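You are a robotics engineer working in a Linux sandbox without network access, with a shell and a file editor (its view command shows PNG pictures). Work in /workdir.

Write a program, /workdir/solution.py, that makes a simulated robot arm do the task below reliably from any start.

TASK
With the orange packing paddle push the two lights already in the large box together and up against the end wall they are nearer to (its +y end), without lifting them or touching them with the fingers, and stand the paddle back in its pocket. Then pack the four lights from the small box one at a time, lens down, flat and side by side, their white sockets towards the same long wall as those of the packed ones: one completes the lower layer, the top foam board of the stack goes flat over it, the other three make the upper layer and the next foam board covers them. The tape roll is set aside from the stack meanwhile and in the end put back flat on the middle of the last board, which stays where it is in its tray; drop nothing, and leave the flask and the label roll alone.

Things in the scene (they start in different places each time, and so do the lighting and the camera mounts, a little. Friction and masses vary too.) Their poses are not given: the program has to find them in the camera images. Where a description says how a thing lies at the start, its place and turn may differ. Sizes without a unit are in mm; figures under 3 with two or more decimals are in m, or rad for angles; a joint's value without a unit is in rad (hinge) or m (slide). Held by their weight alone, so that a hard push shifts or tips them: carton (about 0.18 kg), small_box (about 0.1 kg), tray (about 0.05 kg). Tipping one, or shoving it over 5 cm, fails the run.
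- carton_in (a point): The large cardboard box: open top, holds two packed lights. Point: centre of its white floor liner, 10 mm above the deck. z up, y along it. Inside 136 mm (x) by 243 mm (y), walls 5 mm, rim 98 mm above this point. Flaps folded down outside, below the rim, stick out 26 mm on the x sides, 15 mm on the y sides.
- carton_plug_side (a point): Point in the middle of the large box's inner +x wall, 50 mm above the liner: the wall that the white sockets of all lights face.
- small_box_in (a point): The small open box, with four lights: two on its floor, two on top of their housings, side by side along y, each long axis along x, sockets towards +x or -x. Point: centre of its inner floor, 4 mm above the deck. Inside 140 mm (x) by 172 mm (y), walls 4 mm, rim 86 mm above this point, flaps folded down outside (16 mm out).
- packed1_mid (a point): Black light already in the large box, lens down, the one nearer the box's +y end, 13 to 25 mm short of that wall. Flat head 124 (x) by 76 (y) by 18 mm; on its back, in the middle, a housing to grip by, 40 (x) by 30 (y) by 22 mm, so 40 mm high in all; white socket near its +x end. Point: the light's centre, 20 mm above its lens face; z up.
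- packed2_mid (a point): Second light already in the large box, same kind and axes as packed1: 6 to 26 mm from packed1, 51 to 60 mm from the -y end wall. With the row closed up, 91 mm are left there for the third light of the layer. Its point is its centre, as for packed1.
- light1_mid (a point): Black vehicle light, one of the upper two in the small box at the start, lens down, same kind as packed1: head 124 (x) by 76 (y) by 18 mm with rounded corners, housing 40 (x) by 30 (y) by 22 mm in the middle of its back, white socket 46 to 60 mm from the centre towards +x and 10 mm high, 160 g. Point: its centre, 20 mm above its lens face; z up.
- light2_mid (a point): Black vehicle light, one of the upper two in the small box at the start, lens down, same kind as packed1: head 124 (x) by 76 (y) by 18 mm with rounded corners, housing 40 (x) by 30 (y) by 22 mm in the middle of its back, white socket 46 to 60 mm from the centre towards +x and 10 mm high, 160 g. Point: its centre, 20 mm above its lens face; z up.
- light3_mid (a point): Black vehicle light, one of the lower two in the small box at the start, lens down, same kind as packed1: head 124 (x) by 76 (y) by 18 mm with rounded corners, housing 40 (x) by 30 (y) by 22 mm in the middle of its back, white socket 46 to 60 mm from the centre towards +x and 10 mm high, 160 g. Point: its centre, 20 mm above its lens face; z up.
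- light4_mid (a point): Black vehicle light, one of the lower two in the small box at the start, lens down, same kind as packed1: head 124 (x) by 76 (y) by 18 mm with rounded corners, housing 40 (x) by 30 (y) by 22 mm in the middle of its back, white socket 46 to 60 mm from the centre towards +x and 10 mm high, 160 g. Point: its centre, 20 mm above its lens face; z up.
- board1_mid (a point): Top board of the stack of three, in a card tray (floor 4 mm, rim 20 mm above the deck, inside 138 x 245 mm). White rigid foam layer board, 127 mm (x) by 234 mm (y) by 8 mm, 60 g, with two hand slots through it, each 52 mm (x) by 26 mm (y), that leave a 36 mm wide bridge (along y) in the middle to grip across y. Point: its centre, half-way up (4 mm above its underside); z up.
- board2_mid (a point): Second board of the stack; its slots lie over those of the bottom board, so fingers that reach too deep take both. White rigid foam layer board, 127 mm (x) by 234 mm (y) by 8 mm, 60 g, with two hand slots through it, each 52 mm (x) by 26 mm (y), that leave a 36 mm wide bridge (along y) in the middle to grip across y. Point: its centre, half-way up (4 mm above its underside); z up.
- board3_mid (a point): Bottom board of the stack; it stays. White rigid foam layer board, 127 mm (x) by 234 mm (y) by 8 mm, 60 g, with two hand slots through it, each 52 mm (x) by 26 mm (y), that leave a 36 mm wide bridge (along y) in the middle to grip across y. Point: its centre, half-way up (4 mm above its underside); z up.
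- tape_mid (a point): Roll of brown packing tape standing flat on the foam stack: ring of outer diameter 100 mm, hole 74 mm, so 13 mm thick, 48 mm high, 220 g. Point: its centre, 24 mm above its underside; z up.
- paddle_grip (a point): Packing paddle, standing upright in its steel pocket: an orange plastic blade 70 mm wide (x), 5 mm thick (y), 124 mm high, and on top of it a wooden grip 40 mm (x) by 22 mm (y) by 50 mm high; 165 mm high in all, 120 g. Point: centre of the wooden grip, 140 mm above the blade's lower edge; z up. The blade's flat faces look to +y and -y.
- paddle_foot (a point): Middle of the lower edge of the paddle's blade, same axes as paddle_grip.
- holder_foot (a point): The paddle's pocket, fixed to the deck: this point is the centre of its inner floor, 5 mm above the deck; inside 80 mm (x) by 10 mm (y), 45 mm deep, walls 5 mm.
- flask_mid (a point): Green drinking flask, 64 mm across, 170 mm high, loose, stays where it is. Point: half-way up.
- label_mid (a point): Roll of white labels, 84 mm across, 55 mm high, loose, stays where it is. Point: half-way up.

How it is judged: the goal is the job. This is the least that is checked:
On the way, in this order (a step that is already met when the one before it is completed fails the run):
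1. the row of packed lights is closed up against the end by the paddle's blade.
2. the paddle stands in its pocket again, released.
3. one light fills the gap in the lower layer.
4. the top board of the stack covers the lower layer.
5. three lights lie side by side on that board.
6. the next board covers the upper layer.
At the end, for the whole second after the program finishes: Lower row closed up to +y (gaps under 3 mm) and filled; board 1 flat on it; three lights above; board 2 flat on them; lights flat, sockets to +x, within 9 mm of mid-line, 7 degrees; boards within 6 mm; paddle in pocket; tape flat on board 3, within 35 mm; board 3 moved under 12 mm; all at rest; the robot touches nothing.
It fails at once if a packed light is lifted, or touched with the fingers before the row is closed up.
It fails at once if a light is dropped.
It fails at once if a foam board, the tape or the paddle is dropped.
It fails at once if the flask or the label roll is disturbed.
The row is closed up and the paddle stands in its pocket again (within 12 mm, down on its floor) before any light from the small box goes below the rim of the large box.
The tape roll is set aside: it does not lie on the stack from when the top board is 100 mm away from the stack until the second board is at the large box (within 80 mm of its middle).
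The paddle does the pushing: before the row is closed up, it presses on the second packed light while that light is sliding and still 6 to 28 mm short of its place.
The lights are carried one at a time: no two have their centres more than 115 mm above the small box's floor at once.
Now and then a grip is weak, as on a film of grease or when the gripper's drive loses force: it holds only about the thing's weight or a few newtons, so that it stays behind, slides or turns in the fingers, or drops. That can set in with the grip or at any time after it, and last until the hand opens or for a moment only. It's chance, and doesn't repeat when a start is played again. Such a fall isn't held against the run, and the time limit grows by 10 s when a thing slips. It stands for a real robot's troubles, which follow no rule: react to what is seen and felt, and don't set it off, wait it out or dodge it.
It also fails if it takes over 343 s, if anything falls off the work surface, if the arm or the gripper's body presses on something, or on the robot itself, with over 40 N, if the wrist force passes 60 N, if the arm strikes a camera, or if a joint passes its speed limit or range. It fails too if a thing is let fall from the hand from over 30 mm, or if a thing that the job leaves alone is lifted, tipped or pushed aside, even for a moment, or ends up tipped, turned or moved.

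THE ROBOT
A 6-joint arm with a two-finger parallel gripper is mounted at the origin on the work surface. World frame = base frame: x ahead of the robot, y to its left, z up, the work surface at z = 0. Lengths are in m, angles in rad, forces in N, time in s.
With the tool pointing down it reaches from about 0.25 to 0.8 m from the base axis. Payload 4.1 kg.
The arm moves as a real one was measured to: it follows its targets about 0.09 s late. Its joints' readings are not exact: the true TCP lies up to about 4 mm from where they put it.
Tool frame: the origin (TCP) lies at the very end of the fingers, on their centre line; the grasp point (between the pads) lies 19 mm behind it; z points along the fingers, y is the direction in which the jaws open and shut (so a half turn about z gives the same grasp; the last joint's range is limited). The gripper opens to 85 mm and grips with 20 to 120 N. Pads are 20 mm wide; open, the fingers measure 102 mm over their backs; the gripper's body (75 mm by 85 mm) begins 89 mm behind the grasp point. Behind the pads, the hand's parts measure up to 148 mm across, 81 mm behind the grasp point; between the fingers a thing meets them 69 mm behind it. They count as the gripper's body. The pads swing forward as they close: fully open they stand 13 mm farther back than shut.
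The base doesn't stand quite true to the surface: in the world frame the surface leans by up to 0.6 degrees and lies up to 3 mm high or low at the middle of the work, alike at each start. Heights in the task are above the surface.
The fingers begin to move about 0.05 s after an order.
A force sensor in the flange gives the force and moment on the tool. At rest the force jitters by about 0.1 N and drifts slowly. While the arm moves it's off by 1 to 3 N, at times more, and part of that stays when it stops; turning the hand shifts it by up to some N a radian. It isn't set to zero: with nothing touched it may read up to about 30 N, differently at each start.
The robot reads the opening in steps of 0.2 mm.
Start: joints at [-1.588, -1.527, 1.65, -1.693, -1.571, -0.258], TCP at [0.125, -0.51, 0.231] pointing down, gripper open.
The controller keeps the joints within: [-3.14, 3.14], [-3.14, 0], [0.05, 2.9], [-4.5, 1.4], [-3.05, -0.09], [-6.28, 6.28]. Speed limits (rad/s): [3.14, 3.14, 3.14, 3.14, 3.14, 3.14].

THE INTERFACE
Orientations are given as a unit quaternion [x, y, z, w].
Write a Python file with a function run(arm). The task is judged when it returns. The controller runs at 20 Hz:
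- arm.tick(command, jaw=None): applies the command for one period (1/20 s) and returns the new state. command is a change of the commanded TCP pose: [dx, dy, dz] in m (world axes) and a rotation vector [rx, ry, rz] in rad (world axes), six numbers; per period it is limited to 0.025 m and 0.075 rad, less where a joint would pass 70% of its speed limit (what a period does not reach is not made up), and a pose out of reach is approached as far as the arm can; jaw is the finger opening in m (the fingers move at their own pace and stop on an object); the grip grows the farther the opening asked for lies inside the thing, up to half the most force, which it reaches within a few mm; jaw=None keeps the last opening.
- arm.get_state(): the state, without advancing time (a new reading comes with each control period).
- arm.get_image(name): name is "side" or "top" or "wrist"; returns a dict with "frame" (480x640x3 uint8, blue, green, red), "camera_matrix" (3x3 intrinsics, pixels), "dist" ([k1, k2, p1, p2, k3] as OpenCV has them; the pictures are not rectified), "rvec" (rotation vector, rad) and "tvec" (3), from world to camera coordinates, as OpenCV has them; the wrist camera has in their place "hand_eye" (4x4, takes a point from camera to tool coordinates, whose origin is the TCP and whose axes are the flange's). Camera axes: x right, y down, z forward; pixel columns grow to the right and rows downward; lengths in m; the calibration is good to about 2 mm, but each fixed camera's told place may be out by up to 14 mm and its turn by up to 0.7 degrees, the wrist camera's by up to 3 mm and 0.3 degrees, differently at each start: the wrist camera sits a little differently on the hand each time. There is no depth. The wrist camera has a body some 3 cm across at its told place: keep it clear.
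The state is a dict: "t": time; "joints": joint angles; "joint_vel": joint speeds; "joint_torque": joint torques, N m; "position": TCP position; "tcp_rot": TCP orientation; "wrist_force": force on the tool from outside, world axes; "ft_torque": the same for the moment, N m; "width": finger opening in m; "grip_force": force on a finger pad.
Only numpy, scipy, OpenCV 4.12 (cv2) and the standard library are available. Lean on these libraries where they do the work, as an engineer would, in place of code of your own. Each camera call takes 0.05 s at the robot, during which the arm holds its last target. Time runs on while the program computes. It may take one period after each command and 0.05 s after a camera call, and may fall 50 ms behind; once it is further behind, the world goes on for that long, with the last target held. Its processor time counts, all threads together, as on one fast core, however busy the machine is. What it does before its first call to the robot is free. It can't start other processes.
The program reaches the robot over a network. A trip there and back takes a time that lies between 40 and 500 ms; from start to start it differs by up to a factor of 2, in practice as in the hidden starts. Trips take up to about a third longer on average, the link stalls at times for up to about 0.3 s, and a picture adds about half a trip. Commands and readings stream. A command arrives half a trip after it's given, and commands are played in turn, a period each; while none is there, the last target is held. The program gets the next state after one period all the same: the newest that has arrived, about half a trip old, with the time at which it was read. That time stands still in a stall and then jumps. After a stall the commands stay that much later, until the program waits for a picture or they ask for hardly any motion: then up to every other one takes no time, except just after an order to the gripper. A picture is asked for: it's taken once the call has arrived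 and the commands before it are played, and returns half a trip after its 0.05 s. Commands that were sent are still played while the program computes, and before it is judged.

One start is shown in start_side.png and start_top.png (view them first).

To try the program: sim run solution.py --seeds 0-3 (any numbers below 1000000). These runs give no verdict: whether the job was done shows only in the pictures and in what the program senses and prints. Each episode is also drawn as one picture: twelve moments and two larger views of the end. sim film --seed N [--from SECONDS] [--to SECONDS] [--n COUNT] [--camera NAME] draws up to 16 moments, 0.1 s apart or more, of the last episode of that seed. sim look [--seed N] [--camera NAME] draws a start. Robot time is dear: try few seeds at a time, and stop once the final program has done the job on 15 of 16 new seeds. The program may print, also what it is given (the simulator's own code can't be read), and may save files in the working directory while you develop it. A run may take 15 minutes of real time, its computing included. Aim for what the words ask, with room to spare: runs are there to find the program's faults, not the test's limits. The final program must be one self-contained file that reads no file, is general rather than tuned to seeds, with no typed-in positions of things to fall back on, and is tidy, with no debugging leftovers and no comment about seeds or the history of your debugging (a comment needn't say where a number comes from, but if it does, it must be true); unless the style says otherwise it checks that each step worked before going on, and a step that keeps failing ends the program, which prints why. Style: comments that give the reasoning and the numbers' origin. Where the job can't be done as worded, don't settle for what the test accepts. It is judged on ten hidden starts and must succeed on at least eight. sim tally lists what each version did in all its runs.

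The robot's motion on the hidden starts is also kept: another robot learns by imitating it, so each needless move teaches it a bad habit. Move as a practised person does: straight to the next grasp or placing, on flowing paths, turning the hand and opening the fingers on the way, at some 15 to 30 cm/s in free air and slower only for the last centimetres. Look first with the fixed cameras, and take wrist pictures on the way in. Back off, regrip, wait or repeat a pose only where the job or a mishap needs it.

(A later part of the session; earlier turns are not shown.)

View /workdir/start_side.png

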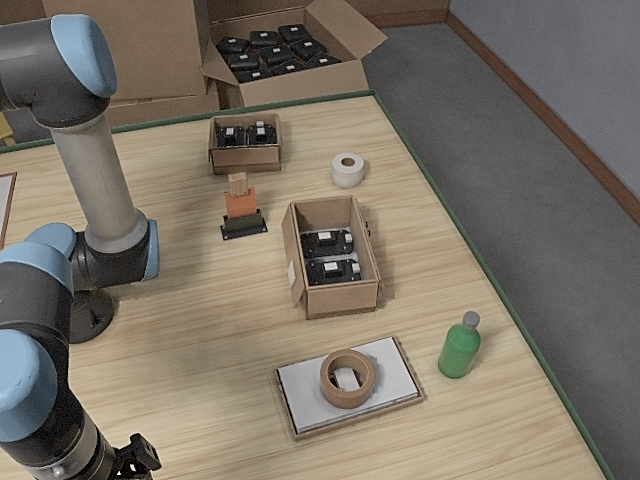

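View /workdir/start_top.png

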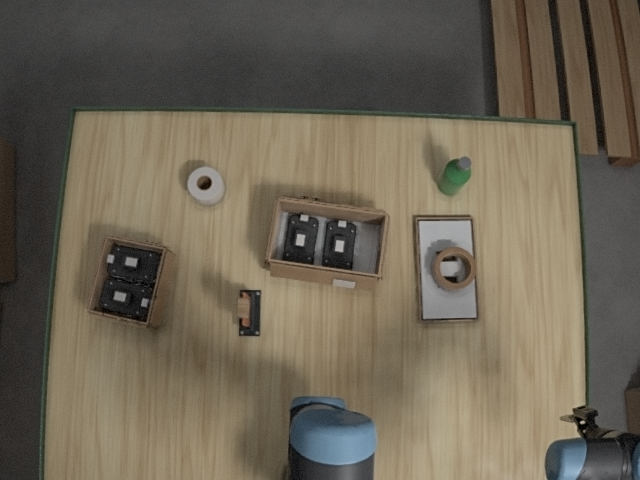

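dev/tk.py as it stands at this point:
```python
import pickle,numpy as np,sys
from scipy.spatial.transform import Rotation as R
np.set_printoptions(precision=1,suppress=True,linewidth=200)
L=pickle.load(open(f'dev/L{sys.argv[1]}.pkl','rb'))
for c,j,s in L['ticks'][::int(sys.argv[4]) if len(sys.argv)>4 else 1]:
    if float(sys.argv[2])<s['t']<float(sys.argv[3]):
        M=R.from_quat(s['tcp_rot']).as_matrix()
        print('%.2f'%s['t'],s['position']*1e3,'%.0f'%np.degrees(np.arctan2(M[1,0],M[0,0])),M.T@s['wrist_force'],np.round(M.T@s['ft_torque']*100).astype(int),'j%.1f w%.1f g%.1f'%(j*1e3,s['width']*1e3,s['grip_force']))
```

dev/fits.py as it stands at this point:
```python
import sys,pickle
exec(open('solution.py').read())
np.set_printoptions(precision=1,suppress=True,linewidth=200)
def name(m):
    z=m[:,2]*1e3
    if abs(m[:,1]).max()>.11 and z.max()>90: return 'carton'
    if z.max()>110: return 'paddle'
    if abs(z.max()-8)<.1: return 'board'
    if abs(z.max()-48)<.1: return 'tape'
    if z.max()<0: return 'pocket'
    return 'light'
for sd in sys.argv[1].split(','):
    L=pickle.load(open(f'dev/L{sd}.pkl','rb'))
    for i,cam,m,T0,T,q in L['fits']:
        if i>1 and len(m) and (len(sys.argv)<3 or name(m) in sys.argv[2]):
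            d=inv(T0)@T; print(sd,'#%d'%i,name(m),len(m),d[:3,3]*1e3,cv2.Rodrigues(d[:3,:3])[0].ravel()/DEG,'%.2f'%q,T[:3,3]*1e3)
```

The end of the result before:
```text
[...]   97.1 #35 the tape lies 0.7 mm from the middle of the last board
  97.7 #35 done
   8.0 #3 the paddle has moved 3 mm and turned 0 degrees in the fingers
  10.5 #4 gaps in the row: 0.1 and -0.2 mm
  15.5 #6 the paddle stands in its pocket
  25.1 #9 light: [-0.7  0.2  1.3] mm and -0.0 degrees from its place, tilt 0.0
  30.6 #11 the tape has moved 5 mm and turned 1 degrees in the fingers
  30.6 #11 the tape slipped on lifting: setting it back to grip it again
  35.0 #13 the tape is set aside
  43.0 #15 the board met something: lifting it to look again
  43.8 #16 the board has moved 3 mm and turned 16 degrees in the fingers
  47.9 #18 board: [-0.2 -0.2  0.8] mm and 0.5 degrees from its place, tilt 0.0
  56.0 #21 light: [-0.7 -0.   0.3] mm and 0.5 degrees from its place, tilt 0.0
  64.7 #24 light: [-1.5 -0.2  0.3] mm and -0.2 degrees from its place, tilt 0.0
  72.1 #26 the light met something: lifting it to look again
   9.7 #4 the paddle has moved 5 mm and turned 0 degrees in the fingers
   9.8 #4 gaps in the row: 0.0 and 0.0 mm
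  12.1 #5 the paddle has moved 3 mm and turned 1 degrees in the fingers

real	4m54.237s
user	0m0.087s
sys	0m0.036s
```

```bash
cd /workdir; echo S0; python3 dev/tk.py 0 35.2 36.2; python3 dev/tk.py 0 60.3 62; echo S1;  python3 dev/tk.py 1 58.8 61.5 2; echo S2; python3 dev/tk.py 2 71.2 73; echo S3; python3 dev/tk.py 3 11.5 21 4
```

```bash
cd /workdir; python3 dev/fits.py 0,2 carton,board; python3 dev/fits.py 0,1,2,3 paddle,pocket | head -50
```

```text
S0
35.22 [642.8  78.8 130.4] -6 [  0.5 -14.5  26.1] [33 -3 -3] j26.0 w31.0 g60.7
35.27 [642.4  73.4 128.3] -6 [  0.4 -13.2  26.2] [29 -3 -3] j26.0 w31.0 g60.7
35.32 [641.8  67.4 125.4] -6 [  0.4 -13.2  25.7] [17 -2 -4] j26.0 w31.0 g60.7
35.37 [641.3  61.7 121.9] -6 [  1.3 -13.3  25.6] [ 9 -2 -3] j26.0 w31.0 g60.7
35.41 [641.   58.1 118.7] -6 [  0.3 -13.1  27.4] [ 8 -4 -3] j26.0 w31.0 g60.7
35.47 [640.7  55.1 113.8] -6 [ -0.4 -11.6  25.9] [11 -3 -2] j26.0 w31.0 g60.7
35.52 [640.7  54.  108.7] -6 [ -0.8 -13.9  21.6] [ 33 -23  -5] j26.0 w31.0 g61.1
35.56 [640.9  53.9 104.1] -6 [ -2.8 -14.   13.8] [ 63 -61  -7] j26.0 w31.0 g61.7
35.61 [641.1  53.9  98.3] -6 [ -3.9 -14.8  14.6] [ 66 -61  -3] j26.0 w31.0 g61.9
35.67 [641.1  53.9  91.3] -6 [ -0.1 -14.9  15. ] [64 51 -4] j26.0 w31.0 g62.2
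35.72 [641.5  53.8  85.9] -6 [  0.1 -14.7  15.3] [43 74 -9] j26.0 w31.0 g62.4
35.77 [641.4  53.7  81. ] -6 [ -5.3 -13.3  24. ] [  24 -169  -21] j33.6 w31.0 g61.5
35.82 [640.4  53.8  75.6] -6 [ -1.6 -14.2  27.3] [ 26 -71 -15] j33.6 w31.0 g61.2
35.87 [640.2  53.8  71.4] -6 [ -2.  -14.2  26.1] [ 25 -77 -16] j33.6 w33.5 g30.6
35.92 [640.2  53.8  67.9] -6 [ -2.3 -13.6  25.4] [ 24 -74 -16] j33.6 w33.7 g28.2
35.96 [640.2  53.8  65.4] -6 [ -1.9 -13.6  25.6] [ 25 -75 -14] j33.6 w33.7 g28.2
36.02 [640.2  53.8  62.2] -6 [ -2.  -13.   25.5] [ 24 -76 -16] j33.6 w33.7 g28.2
36.07 [640.2  53.8  60. ] -6 [-11.  -13.8   7.3] [  38 -376  -16] j33.6 w33.7 g29.7
36.12 [640.3  53.8  59. ] -6 [-25.2 -11.9 -18.1] [  18 -795  -17] j33.6 w33.7 g31.5
36.17 [640.4  53.8  58.6] -6 [-25.8 -12.1 -19.8] [   0 -824   10] j26.0 w33.7 g31.8
60.34 [ 439.  -227.1   30.6] 4 [  3.9 -12.3  26.2] [17  3 -1] j54.0 w54.1 g0.0
60.38 [ 439.1 -227.1   29. ] 4 [  2.9 -12.8  27. ] [18  3 -1] j54.0 w54.1 g0.0
60.44 [ 439.  -227.1   27.3] 4 [  2.6 -12.4  26.3] [18  3 -1] j54.0 w54.1 g0.0
60.48 [ 439.  -227.1   26.6] 4 [  2.8 -12.6  26.3] [17  4  0] j30.0 w54.1 g0.0
60.54 [ 439.  -227.1   25.9] 4 [  2.6 -12.3  26. ] [17  4  0] j30.0 w54.1 g0.0
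60.58 [ 439.1 -227.1   25.8] 4 [  2.8 -12.3  26.6] [16  5 -1] j30.0 w51.5 g0.0
60.63 [ 439.1 -227.1   25.7] 4 [  3.1 -12.3  26.2] [17  3 -1] j30.0 w44.4 g0.0
60.69 [ 439.2 -227.3   26.1] 4 [ -8.4 -20.8  -8.1] [ 323 -342  -10] j30.0 w36.5 g58.4
60.73 [ 439.4 -227.4   26.3] 4 [ -0.2 -14.6  13.8] [116 -92  -6] j30.0 w36.3 g60.0
60.79 [ 439.4 -227.4   26.3] 4 [ -0.  -14.8  14. ] [117 -88  -6] j30.0 w36.3 g60.0
60.84 [ 439.4 -227.4   26.3] 4 [  0.  -14.5  13.7] [116 -88  -6] j30.0 w36.3 g60.0
60.89 [ 439.4 -227.4   26.3] 4 [  0.2 -14.3  15. ] [107 -75  -5] j30.0 w36.3 g59.9
60.94 [ 439.3 -227.3   26.5] 4 [  3.6 -11.6  27.4] [12  9  0] j30.0 w36.3 g60.1
60.98 [ 439.  -227.1   27. ] 4 [  3.4 -12.1  28.1] [16  3 -1] j30.0 w36.3 g60.3
61.04 [ 439.  -227.    28.7] 4 [  2.  -12.3  27.1] [25 -8  0] j30.0 w36.3 g60.3
61.08 [ 439.4 -227.4   28.2] 4 [  3.  -11.6  25.8] [ 7 13  0] j30.0 w36.3 g60.3
61.14 [ 439.6 -227.7   25.9] 4 [-19.8 -30.3 -46.4] [ 648 -701   -4] j30.0 w36.3 g67.0
S1
58.84 [ 425.5 -295.1   27.6] -3 [ 4.9 10.3  7. ] [-3 -6 15] j30.0 w54.1 g0.0
58.94 [ 425.5 -295.1   27. ] -3 [ 4.8 10.   6.3] [-3 -7 14] j30.0 w49.2 g0.0
59.04 [ 425.8 -295.3   27.5] -3 [ 3.4  9.  -3.1] [ 74 -37  13] j30.0 w36.3 g59.4
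59.14 [ 425.8 -295.4   27.6] -3 [ 1.8  8.3 -4.9] [ 88 -87  12] j30.0 w36.3 g60.2
59.24 [ 425.9 -295.4   27.5] -3 [ 3.1  9.2 -1.2] [ 37 -38  16] j30.0 w36.3 g60.8
59.33 [ 425.5 -295.1   28.1] -3 [ 4.4 10.6  7.5] [-15  -6  14] j30.0 w39.5 g8.7
59.43 [ 425.5 -295.    31.8] -3 [ 4.7 10.1  7.6] [ 5 -9 14] j30.0 w39.5 g5.8
59.53 [ 425.6 -295.1   35.4] -3 [ 4.6 10.   7.3] [10 -7 13] j30.0 w39.5 g5.2
59.86 [ 425.6 -295.1   37.3] -3 [ 4.7 10.3  7.7] [-5  5 15] j46.0 w39.5 g6.3
59.95 [ 425.6 -295.1   37.3] -3 [ 4.6 10.4  7.2] [ -2 -10  14] j46.0 w43.0 g0.0
60.05 [ 425.6 -295.1   37.3] -3 [ 4.2 10.6  7.5] [-3 -9 14] j46.0 w46.0 g0.0
60.15 [ 425.6 -295.2   36.9] -3 [ 4.3 10.3  7.1] [-2 -7 14] j46.0 w46.0 g0.0
60.25 [ 425.6 -295.2   34.4] -3 [ 4.  10.5  6. ] [-2 -8 15] j46.0 w46.0 g0.0
60.36 [ 425.6 -295.1   30.7] -3 [ 5.1 10.3  6.5] [-2 -7 15] j46.0 w46.0 g0.0
60.45 [ 425.6 -295.1   28.5] -3 [ 3.8 11.9  6.6] [-3 -6 15] j46.0 w46.0 g0.0
60.56 [ 425.6 -295.1   27.2] -3 [ 4.1 10.9  6.6] [-2 -6 14] j30.0 w46.0 g0.0
60.66 [ 425.8 -295.4   27.6] -3 [ 3.7  9.6 -3.4] [ 47 -40  13] j30.0 w36.3 g59.8
60.76 [ 425.8 -295.4   27.6] -3 [ 1.7  8.3 -5.3] [  86 -101   12] j30.0 w36.3 g60.2
60.86 [ 425.8 -295.4   27.6] -3 [ 2.5  9.5 -2.8] [ 63 -68  13] j30.0 w36.3 g59.9
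60.96 [ 425.5 -295.    28.6] -3 [ 4.7 10.3  8.8] [-3 -8 14] j30.0 w36.3 g60.3
61.06 [ 425.9 -295.5   28.5] -3 [ 3.8 10.8  8. ] [-9 -1 15] j30.0 w36.3 g60.3
61.15 [ 426.3 -295.9   27.2] -3 [-11.9  -2.  -49. ] [ 466 -497   10] j30.0 w36.3 g65.3
61.25 [ 426.3 -295.9   27.5] -3 [ -0.8   6.5 -15.9] [ 184 -168    9] j30.0 w36.3 g62.4
61.36 [ 426.4 -296.    27.2] -3 [-12.4  -2.4 -50. ] [ 490 -511    9] j52.0 w36.3 g65.5
61.46 [ 426.5 -296.1   24.9] -3 [ 4.4 10.8  6.9] [ -1 -10  14] j52.0 w48.3 g0.0
S2
71.22 [ 561.2 -214.7  151.6] -93 [ 7.3  0.1 24.7] [ 45 -12 -10] j30.0 w36.3 g60.3
71.28 [ 563.4 -212.1  150.7] -94 [ 5.8  0.3 24.5] [ 45 -12 -10] j30.0 w36.3 g60.3
71.54 [ 565.6 -209.4  149. ] -95 [ 6.4  0.6 24.4] [ 36  -2 -10] j30.0 w36.3 g60.3
71.59 [ 565.6 -209.4  149. ] -95 [ 6.3  0.6 24.7] [ 36  -1 -11] j30.0 w36.3 g60.3
71.64 [ 565.6 -209.5  149. ] -95 [ 6.7  0.9 24.1] [ 36  -1 -10] j30.0 w36.3 g60.3
71.69 [ 565.7 -209.5  148.5] -95 [ 6.3  0.6 24. ] [ 35  -2 -10] j30.0 w36.3 g60.3
71.74 [ 565.8 -209.5  147.5] -95 [ 5.8  0.6 23.8] [35 -1 -9] j30.0 w36.3 g60.3
71.79 [ 566.  -209.5  145.7] -95 [ 5.4  0.5 24.3] [ 34  -1 -10] j30.0 w36.3 g60.3
71.84 [ 566.1 -209.6  143. ] -95 [ 6.2  0.2 23.5] [34 -1 -9] j30.0 w36.3 g60.3
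71.89 [ 566.4 -209.6  139. ] -95 [ 5.1  0.8 23.7] [ 35  -1 -10] j30.0 w36.3 g60.3
71.94 [ 566.5 -209.7  133.7] -95 [ 4.  0. 24.] [ 36  -1 -10] j30.0 w36.3 g60.3
71.99 [ 567.  -209.9  128.3] -95 [  0.4   6.4 -14.7] [  59 -134  -31] j30.0 w36.3 g64.2
72.04 [ 568.5 -210.4  124.6] -95 [  1.8   5.9 -22.5] [ 137 -145  -29] j30.0 w36.3 g68.2
72.08 [ 569.3 -210.7  121.2] -95 [  2.2   6.3 -27.9] [ 228 -143  -29] j30.0 w36.3 g75.8
S3
11.60 [439.6  53.4 226.5] -3 [ 5.9 -0.1  0.2] [ 1  0 -1] j12.0 w20.6 g59.3
11.81 [433.9  54.3 192.1] -3 [ 4.7 -0.7  2.6] [1 7 0] j12.0 w20.6 g59.3
12.18 [433.8  54.3 184.2] -3 [ 5.7 -0.3  0.1] [ 0  7 -1] j12.0 w20.6 g59.3
12.39 [434.3  54.  177.8] -4 [ 6.  -1.3 -0.8] [ 0 13 -2] j12.0 w20.6 g59.3
12.59 [434.4  54.  157.8] -4 [ 5.7 -0.8  1.5] [ 1 12 -2] j20.8 w20.6 g59.3
12.79 [434.3  54.  141.7] -4 [ 6.2 -0.5 -0.2] [ 0 12 -2] j20.8 w21.0 g44.4
12.99 [434.3  54.  131.9] -4 [ 6.3 -0.6  0.6] [ 1 11 -2] j20.8 w21.0 g44.4
13.19 [434.3  54.  127. ] -4 [ 6.  -0.2  0.6] [-1 12  0] j42.0 w21.0 g44.4
13.39 [434.4  54.  126.1] -4 [ 6.  -0.3 -0.3] [-1 11 -1] j42.0 w36.7 g0.0
14.53 [434.3  54.  126.9] -4 [ 6.2 -1.   0.5] [ 0 12 -1] j42.0 w42.0 g0.0
14.72 [434.2  54.  142.9] -4 [ 4.8 -0.4  0.4] [ 0 10 -1] j42.0 w42.0 g0.0
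14.93 [434.7  54.  180.4] -4 [ 5.1  0.2 -0.7] [ 1 10 -1] j42.0 w42.0 g0.0
15.12 [435.8  54.3 197.6] -6 [ 6.2 -0.6 -1.1] [-1 11 -2] j42.0 w42.0 g0.0
15.32 [438.9  55.2 198.9] -12 [ 5.5 -1.2 -0.8] [-2 28 -1] j42.0 w42.0 g0.0
15.52 [441.3  55.6 198. ] -16 [ 6.5 -1.9 -1.1] [ 0 35 -3] j56.0 w42.0 g0.0
15.72 [441.5  55.8 197.6] -16 [ 5.8 -1.6 -1.1] [-1 33 -3] j56.0 w55.9 g0.0
16.36 [441.4  55.8 197.6] -16 [ 5.9 -1.7 -1.5] [ 0 33 -2] j56.0 w55.9 g0.0
16.56 [439.3  55.1 194.3] -14 [ 6.5 -1.5 -1.7] [-2 32 -2] j56.0 w55.9 g0.0
16.77 [432.6  53.6 182.2] -7 [ 6.4 -1.  -1.7] [-5 24 -1] j56.0 w55.9 g0.0
16.97 [427.6  53.  164. ] -3 [ 5.7 -0.7 -2.4] [-6 16 -3] j56.0 w55.9 g0.0
17.16 [425.9  54.  138.5] -2 [ 6.7 -1.1  0.7] [-6 20 -1] j56.0 w55.9 g0.0
17.37 [424.3  55.  114.2] -2 [ 6.2  0.7 -0.3] [-6 20 -1] j56.0 w55.9 g0.0
17.57 [423.7  55.5 103.3] -2 [ 5.9 -0.5 -0.7] [-7 20 -2] j56.0 w55.9 g0.0
17.77 [423.6  55.6 100.3] -2 [ 6.5 -0.5 -1.1] [-6 21 -2] j12.0 w52.4 g0.0
17.97 [423.6  55.6 100.2] -2 [ 6.   1.  -6.2] [-75  14   1] j12.0 w22.6 g8.7
18.16 [423.6  55.4 100.2] -2 [ 5.9  4.2 -1.3] [-140   13   12] j12.0 w21.0 g60.3
18.36 [423.5  55.4 103. ] -2 [7.  2.4 1.8] [-122   32    9] j12.0 w20.8 g68.3
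18.56 [423.6  55.3 109.6] -2 [6.5 1.8 1.1] [-98  20   8] j12.0 w20.8 g65.1
19.04 [423.4  55.3 112. ] -2 [6.3 2.  1.6] [-101   21    8] j12.0 w20.8 g65.1
19.23 [423.3  55.4 126.2] -2 [6.  3.3 2.2] [-102   21    9] j12.0 w20.8 g65.1
19.44 [423.8  55.6 162.6] -2 [ 5.1  0.2 -0.5] [-7 20 -2] j12.0 w20.8 g65.3
19.64 [426.2  55.3 180.2] -2 [ 6.2 -0.2 -0.4] [-9 16 -1] j12.0 w20.8 g65.3
19.84 [431.7  55.  180.3] -3 [ 6.4 -0.4  0.6] [ 2 10  0] j12.0 w20.8 g65.3
20.29 [432.6  54.9 179.2] -3 [ 5.6 -0.7  0.4] [ 0  9 -2] j12.0 w20.8 g65.3
20.49 [432.7  54.9 169.3] -3 [ 5.7  0.2 -1.6] [-1  8  0] j12.0 w20.8 g65.3
20.70 [432.5  54.9 146.8] -3 [4.7 0.9 0.9] [ 0 10 -1] j20.8 w20.8 g65.3
```

```text
0 #3 carton 140 [-0.3  1.  -1.5] [-0.2 -0.   0.1] 0.89 [634.1  54.5   8.4]
0 #4 carton 103 [-0.1  0.2  0.6] [ 0.1 -0.  -0. ] 0.83 [639.9  54.1   9. ]
0 #10 board 69 [-0.1 -1.  -0.3] [ 0.5 -0.1 -0. ] 1.00 [569.3 403.   19.7]
0 #12 board 111 [-0.7 -0.3  0. ] [ 0.3 -0.2  0.3] 0.96 [570.1 403.7  19.8]
0 #13 board 59 [-0.3 -0.9 -0.2] [ 0.8 -0.2  0. ] 0.93 [644.   89.9 131.6]
0 #13 carton 81 [ 0.6 -0.4 -0.1] [ 0.   0.  -0.1] 0.65 [640.5  53.6   8.9]
0 #14 board 59 [-0.5  0.3 -0.2] [ 0.1 -2.8 -0.2] 0.17 [640.5  53.5  75.7]
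0 #14 board 61 [-0.8  0.2 -0.2] [-0.4  0.1  0.1] 0.80 [644.2  53.2  76.4]
0 #14 board 62 [ 0.6  0.2 -0.3] [-0.4  0.2  0.1] 0.81 [644.2  53.2  76.4]
0 #14 board 61 [ 0.1  0.2 -0.6] [-0.4  1.2  0.1] 0.80 [644.2  53.2  76.4]
0 #14 board 62 [-0.6  0.1 -0. ] [-0.3 -0.9  0.1] 0.82 [644.2  53.2  76.4]
0 #14 board 62 [ 0.6  0.2 -0.3] [-0.4 -0.7  0.1] 0.81 [644.2  53.2  76.4]
0 #15 board 62 [-0.2 -0.5  0.2] [0.3 0.1 0.1] 0.82 [643.9  89.6 132. ]
0 #15 carton 87 [-0.4  0.5  0.2] [-0.  -0.   0.2] 0.75 [640.2  54.1   9.1]
0 #16 board 77 [-0.1 -0.4  0.6] [0.3 0.1 0.1] 0.62 [640.3  54.6  49.8]
0 #16 board 77 [ 0.1 -0.2  0. ] [ 0.1 -0.2  0.2] 0.62 [640.2  54.8  49.8]
0 #16 board 77 [ 0.  -0.1  0.2] [0.2 0.9 0.5] 0.61 [640.3  54.3  49.7]
0 #16 board 76 [ 0.  0. -0.] [-0.  0. -0.] 0.62 [640.2  54.3  49.7]
0 #16 board 78 [ 0.3 -0.3  0.4] [ 0.8 -0.5  1.3] 0.63 [640.2  54.8  49.8]
0 #16 board 77 [-0. -0. -0.] [0. 0. 0.] 0.62 [640.2  54.9  49.8]
0 #16 board 78 [ 1.  -0.5  0.1] [ 0.2 -1.1 -0.9] 0.59 [640.3  54.3  49.7]
0 #16 board 76 [ 0.  0. -0.] [-0. -0. -0.] 0.62 [640.2  54.3  49.7]
0 #16 board 79 [0.3 0.  0.5] [-0.  -1.5 -0.4] 0.62 [640.3  54.9  49.8]
0 #16 board 77 [ 0.1  0.  -0. ] [-0.  -0.1  0. ] 0.62 [640.2  54.9  49.8]
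0 #16 board 78 [ 1.  -0.2  0.7] [ 0.3 -1.2  0.8] 0.62 [640.2  54.2  49.7]
0 #16 board 76 [-0. -0.  0.] [0. 0. 0.] 0.63 [640.2  54.2  49.7]
0 #21 carton 67 [ 0.9 -0.7  0. ] [-0.  0.  0.] 0.57 [641.   53.3   9.2]
0 #22 carton 87 [ 1.  -0.3 -0.3] [-0.  -0.  -0.1] 0.46 [641.2  53.7   8.8]
2 #3 carton 138 [-0.6  2.6 -1.8] [-0.2 -0.   0.6] 0.80 [ 565.2 -131.1    8.2]
2 #4 carton 100 [-0.1  0.6  0.8] [0.1 0.  0. ] 0.81 [ 571.1 -131.     9. ]
2 #10 board 49 [-0.5 -0.8 -0.2] [ 0.5 -0.2  0.5] 1.00 [511.4 416.7  19.8]
2 #14 board 111 [-0.2  0.3  0.7] [ 0.2 -0.1 -0. ] 0.95 [511.8 417.9  20.5]
2 #15 board 59 [-0.6 -1.1 -0.5] [1.2 0.  0.2] 0.95 [574.9 -95.  131.4]
2 #15 carton 81 [ 0.6 -1.   0.1] [-0.  0. -0.] 0.78 [ 571.6 -132.1    9.1]
2 #16 board 59 [-0.4 -0.8 -0. ] [ 0.5  1.  -0.1] 0.27 [ 571.6 -131.3   74.8]
2 #16 board 61 [ 0.6 -0.2  0.2] [-0.1 -0.1 -0.1] 0.72 [ 573.5 -132.1   75.8]
2 #16 board 61 [-0.6 -1.   0.4] [ 0.5 -1.1  0. ] 0.82 [ 573.6 -131.3   75.9]
2 #16 board 61 [-0.2 -0.8 -0.1] [0.4 0.6 0. ] 0.82 [ 573.6 -131.5   75.9]
2 #16 board 61 [ 0.8 -0.8  0.3] [ 0.4 -1.1  0. ] 0.82 [ 573.6 -131.5   75.9]
2 #16 board 60 [ 0.1 -0.8 -0.5] [0.4 1.5 0. ] 0.82 [ 573.6 -131.5   75.9]
2 #17 board 61 [-0.1 -0.2  0.1] [0.2 0.2 0.2] 0.90 [574.3 -95.7 131.9]
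2 #17 carton 86 [0.1 0.6 0.4] [-0.  -0.   0.1] 0.74 [ 571.8 -131.5    9.5]
2 #18 board 74 [ 1.5  0.2 -1.3] [-0.1 -0.1 -0.1] 0.58 [ 570.3 -131.5   48.2]
2 #18 board 74 [ 0.3  0.1 -0.7] [-0.4  0.3 -0.2] 0.55 [ 570.  -131.6   47.5]
2 #18 board 74 [-2.1 -0.5  1.1] [ 0.7 -2.   0.3] 0.73 [ 571.5 -131.5   50.3]
2 #18 board 74 [-0.1  0.   0. ] [-0.   0.1  0.1] 0.74 [ 571.6 -131.5   50.3]
2 #18 board 74 [-2.2 -0.5 -0. ] [ 0.5  0.8 -0.2] 0.76 [ 571.5 -131.5   50.3]
2 #18 board 74 [-0.1  0.   0. ] [-0.   0.1 -0. ] 0.73 [ 571.6 -131.5   50.3]
2 #18 board 75 [-1.5 -0.5  0.2] [ 0.8 -0.8  1.4] 0.73 [ 571.5 -131.5   50.3]
2 #18 board 74 [-0. -0.  0.] [-0.   0.1  0.1] 0.74 [ 571.6 -131.5   50.3]
2 #18 board 74 [-0.6 -0.7 -0.1] [ 0.8 -0.7  0.3] 0.70 [ 571.5 -131.6   50.3]
2 #18 board 74 [-0.  -0.1  0. ] [ 0.  -0.   0.1] 0.76 [ 571.5 -131.5   50.3]
2 #18 board 75 [ 0.6 -0.3 -0.1] [ 0.2 -1.2 -0.1] 0.72 [ 571.5 -131.5   50.3]
2 #18 board 74 [-0.  0. -0.] [-0.   0.   0.1] 0.74 [ 571.5 -131.5   50.3]
2 #23 carton 67 [-0.6  0.4  0.2] [0. 0. 0.] 0.54 [ 571.2 -131.1    9.7]
2 #24 carton 87 [0.9 0.6 0.6] [0.  0.  0.1] 0.70 [ 572.7 -131.    10.1]
2 #26 carton 31 [ 1.1 -0.  -0. ] [ 0.   0.  -0.2] 0.94 [ 573.8 -131.1   10.1]
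0 #2 pocket 95 [ 0.5 -0.1 -0.1] [-0. -0.  1.] 0.97 [421.3 -19.9   4.9]
0 #3 paddle 73 [-0.3  0.1 -1.7] [ 0.2 -0.  -0.1] 0.89 [622.7 -39.7 124.1]
0 #4 paddle 73 [-2.5  0.2 -0.3] [0.2 1.  0.1] 0.90 [627.4  22.7  15.1]
0 #5 paddle 73 [-0.   0.2  0.7] [ 0.2  0.2 -0. ] 0.81 [421.1 -19.6  67.5]
0 #6 paddle 98 [-1.3  0.6 -0.1] [0.2 0.5 1.4] 0.64 [420.  -19.5   4.8]
0 #6 paddle 97 [ 0.2 -0.1  2.2] [-0.1  0.2 -0.3] 0.65 [420.2 -19.5   7.1]
1 #2 pocket 92 [0.4 0.3 2.1] [-0.  -0.1 -0.1] 1.00 [ 416.4 -159.6    7.1]
1 #3 paddle 73 [-0.8 -0.1 -2.1] [0.2 0.2 0.2] 0.85 [562.7   9.9 123.7]
1 #4 paddle 73 [-2.3  0.4  0.2] [ 0.1  1.1 -0.2] 0.92 [555.6  73.5  16.2]
1 #5 paddle 73 [-0.5 -0.  -1.7] [-0.1  0.1 -0.1] 0.75 [ 415.8 -159.5   67.3]
1 #6 paddle 97 [-1.5 -0.1  2.4] [0.3 1.  2.4] 0.58 [ 414.9 -159.5    9.5]
1 #6 paddle 96 [-0.   0.   0.1] [0. 0. 0.] 0.59 [ 414.9 -159.5    9.6]
1 #6 paddle 50 [ 1.9 -0.3 -1.8] [-0.1 -0.8 -0.5] 0.22 [ 427.4 -150.5   -2.3]
1 #6 paddle 50 [ 0.4 -0.  -1.1] [ 0.  -0.1  0.1] 0.20 [ 427.7 -150.3   -3.5]
1 #6 paddle 72 [ 1.6 -2.4  2.8] [-0.7 -0.6  2.9] 0.40 [ 428.2 -150.1    2.1]
1 #6 paddle 71 [ 1.1  0.4 -0.4] [ 0.3 -0.4 -0.1] 0.48 [ 429.1 -149.6    1.7]
1 #6 paddle 68 [ 1.8  2.5 -2.9] [ 1.  -0.7 -0.5] 0.37 [ 427.4 -145.9   -2.9]
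1 #6 paddle 92 [ 1.5  0.5 -1. ] [ 0.2 -0.6 -0. ] 0.26 [ 428.7 -145.1   -3.9]
1 #6 paddle 73 [ 0.5  1.2 -1.2] [ 0.4 -0.4 -0.6] 0.42 [ 427.3 -148.8   -1.3]
1 #6 paddle 73 [ 1.9 -1.3 -2. ] [-0.1 -0.8  1.8] 0.52 [ 429.  -149.5   -3.7]
1 #6 paddle 73 [ 1.6 -0.  -1.7] [-0.1 -0.9  0.2] 0.47 [ 426.9 -149.4   -1.1]
1 #6 paddle 72 [ 0.3  0.4 -0.4] [ 0.1 -0.1 -0.4] 0.46 [ 427.1 -148.9   -1.5]
2 #2 pocket 95 [0.  0.3 1.3] [ 0.  -0.1  0.6] 1.00 [427.   55.6   6.3]
2 #3 paddle 73 [0.6 0.4 3.2] [ 0.2  0.3 -0. ] 0.82 [ 559.9 -223.1  129.1]
2 #4 paddle 73 [-1.2  0.2  1.1] [ 0.1  0.6 -0.2] 0.85 [ 562.4 -163.1   16.3]
2 #5 paddle 73 [-0.2 -0.2 -2. ] [-0.2 -0.3  0.1] 0.82 [426.7  55.4  66.2]
2 #6 paddle 96 [-2.   1.8 -2.2] [-0.   0.5 -3. ] 0.34 [424.8  57.1   4.1]
2 #6 paddle 95 [-0.4  0.2 -3. ] [-0.4 -0.3 -0.5] 0.39 [424.4  57.2   1.1]
2 #6 paddle 89 [ 2.4  1.8 -2.1] [ 0.2 -1.3 -3.2] 0.75 [419.3  55.3   0.8]
2 #6 paddle 89 [0.3 0.7 1.2] [ 0.1  0.2 -1. ] 0.79 [419.6  56.    2.1]
2 #6 paddle 97 [ 0.4  1.6 -0.6] [ 0.4 -0.1 -2.4] 0.69 [417.1  53.2   0.9]
2 #6 paddle 89 [ 2.4  1.6 -1.9] [ 0.3 -1.  -2. ] 0.74 [419.   55.3  -1.1]
2 #6 paddle 89 [1.9 0.9 0.2] [ 0.1 -0.7 -2.2] 0.75 [419.1  55.5  -1.6]
2 #6 paddle 89 [0.2 0.4 2. ] [ 0.   0.2 -0.7] 0.79 [419.3  55.9   0.4]
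2 #6 paddle 90 [ 1.7  1.1 -0.2] [ 0.3 -1.  -0.7] 0.68 [417.   55.6   2.1]
2 #6 paddle 90 [2.6 0.2 2.6] [-0.  -0.9 -0.7] 0.79 [419.7  56.1   4.5]
2 #6 paddle 89 [ 1.5  2.6 -2.9] [ 0.4 -0.6 -3.6] 0.72 [419.1  55.1  -0.7]
2 #6 paddle 89 [0.3 0.8 1.8] [ 0.1  0.2 -1.3] 0.80 [419.4  55.9   1.1]
3 #2 pocket 96 [-0.1  0.   0.6] [ 0.1 -0.1  0.6] 1.00 [432.6  54.9   5.6]
3 #3 paddle 73 [0.5 0.3 2.6] [ 0.1  0.5 -0.6] 0.75 [609.8 -23.9 128.4]
3 #4 paddle 73 [-1.5  0.5 -4.6] [-0.   0.1  0.5] 0.70 [605.6  35.4  10.9]
3 #5 paddle 73 [ 1.1  0.  -2.9] [-0.1 -0.8  0.2] 0.81 [433.6  54.9  64.7]
3 #6 paddle 98 [-1.4  0.5 -0.5] [0.5 0.7 2.7] 0.49 [431.2  55.5   5.1]
3 #6 paddle 98 [-0.2  0.4 -2. ] [ 0.1  0.2 -0.1] 0.47 [431.   55.9   3.2]
3 #6 paddle 91 [ 1.1 -2.4 -0.5] [-0.9 -0.2  1.9] 0.68 [420.7  64.8   1.6]
3 #6 paddle 91 [ 2.1  0.2 -2.5] [ 0.1 -0.9 -0.1] 0.73 [422.4  64.6  -1.3]
3 #6 paddle 92 [ 1.9 -2.1 -0.6] [-1.  -0.5  1.6] 0.71 [420.2  64.9  -0.8]
3 #6 paddle 91 [ 2.2  0.3 -1.2] [ 0.  -0.8 -0.2] 0.74 [422.2  64.7  -2.2]
3 #6 paddle 86 [ 0.4  2.2 -3.3] [ 0.6  0.  -2.3] 0.72 [421.7  65.6  -5.7]
3 #6 paddle 93 [-0.1 -0.2 -2.7] [-0.  -0.1  0.1] 0.70 [421.2  65.6  -8.4]
```

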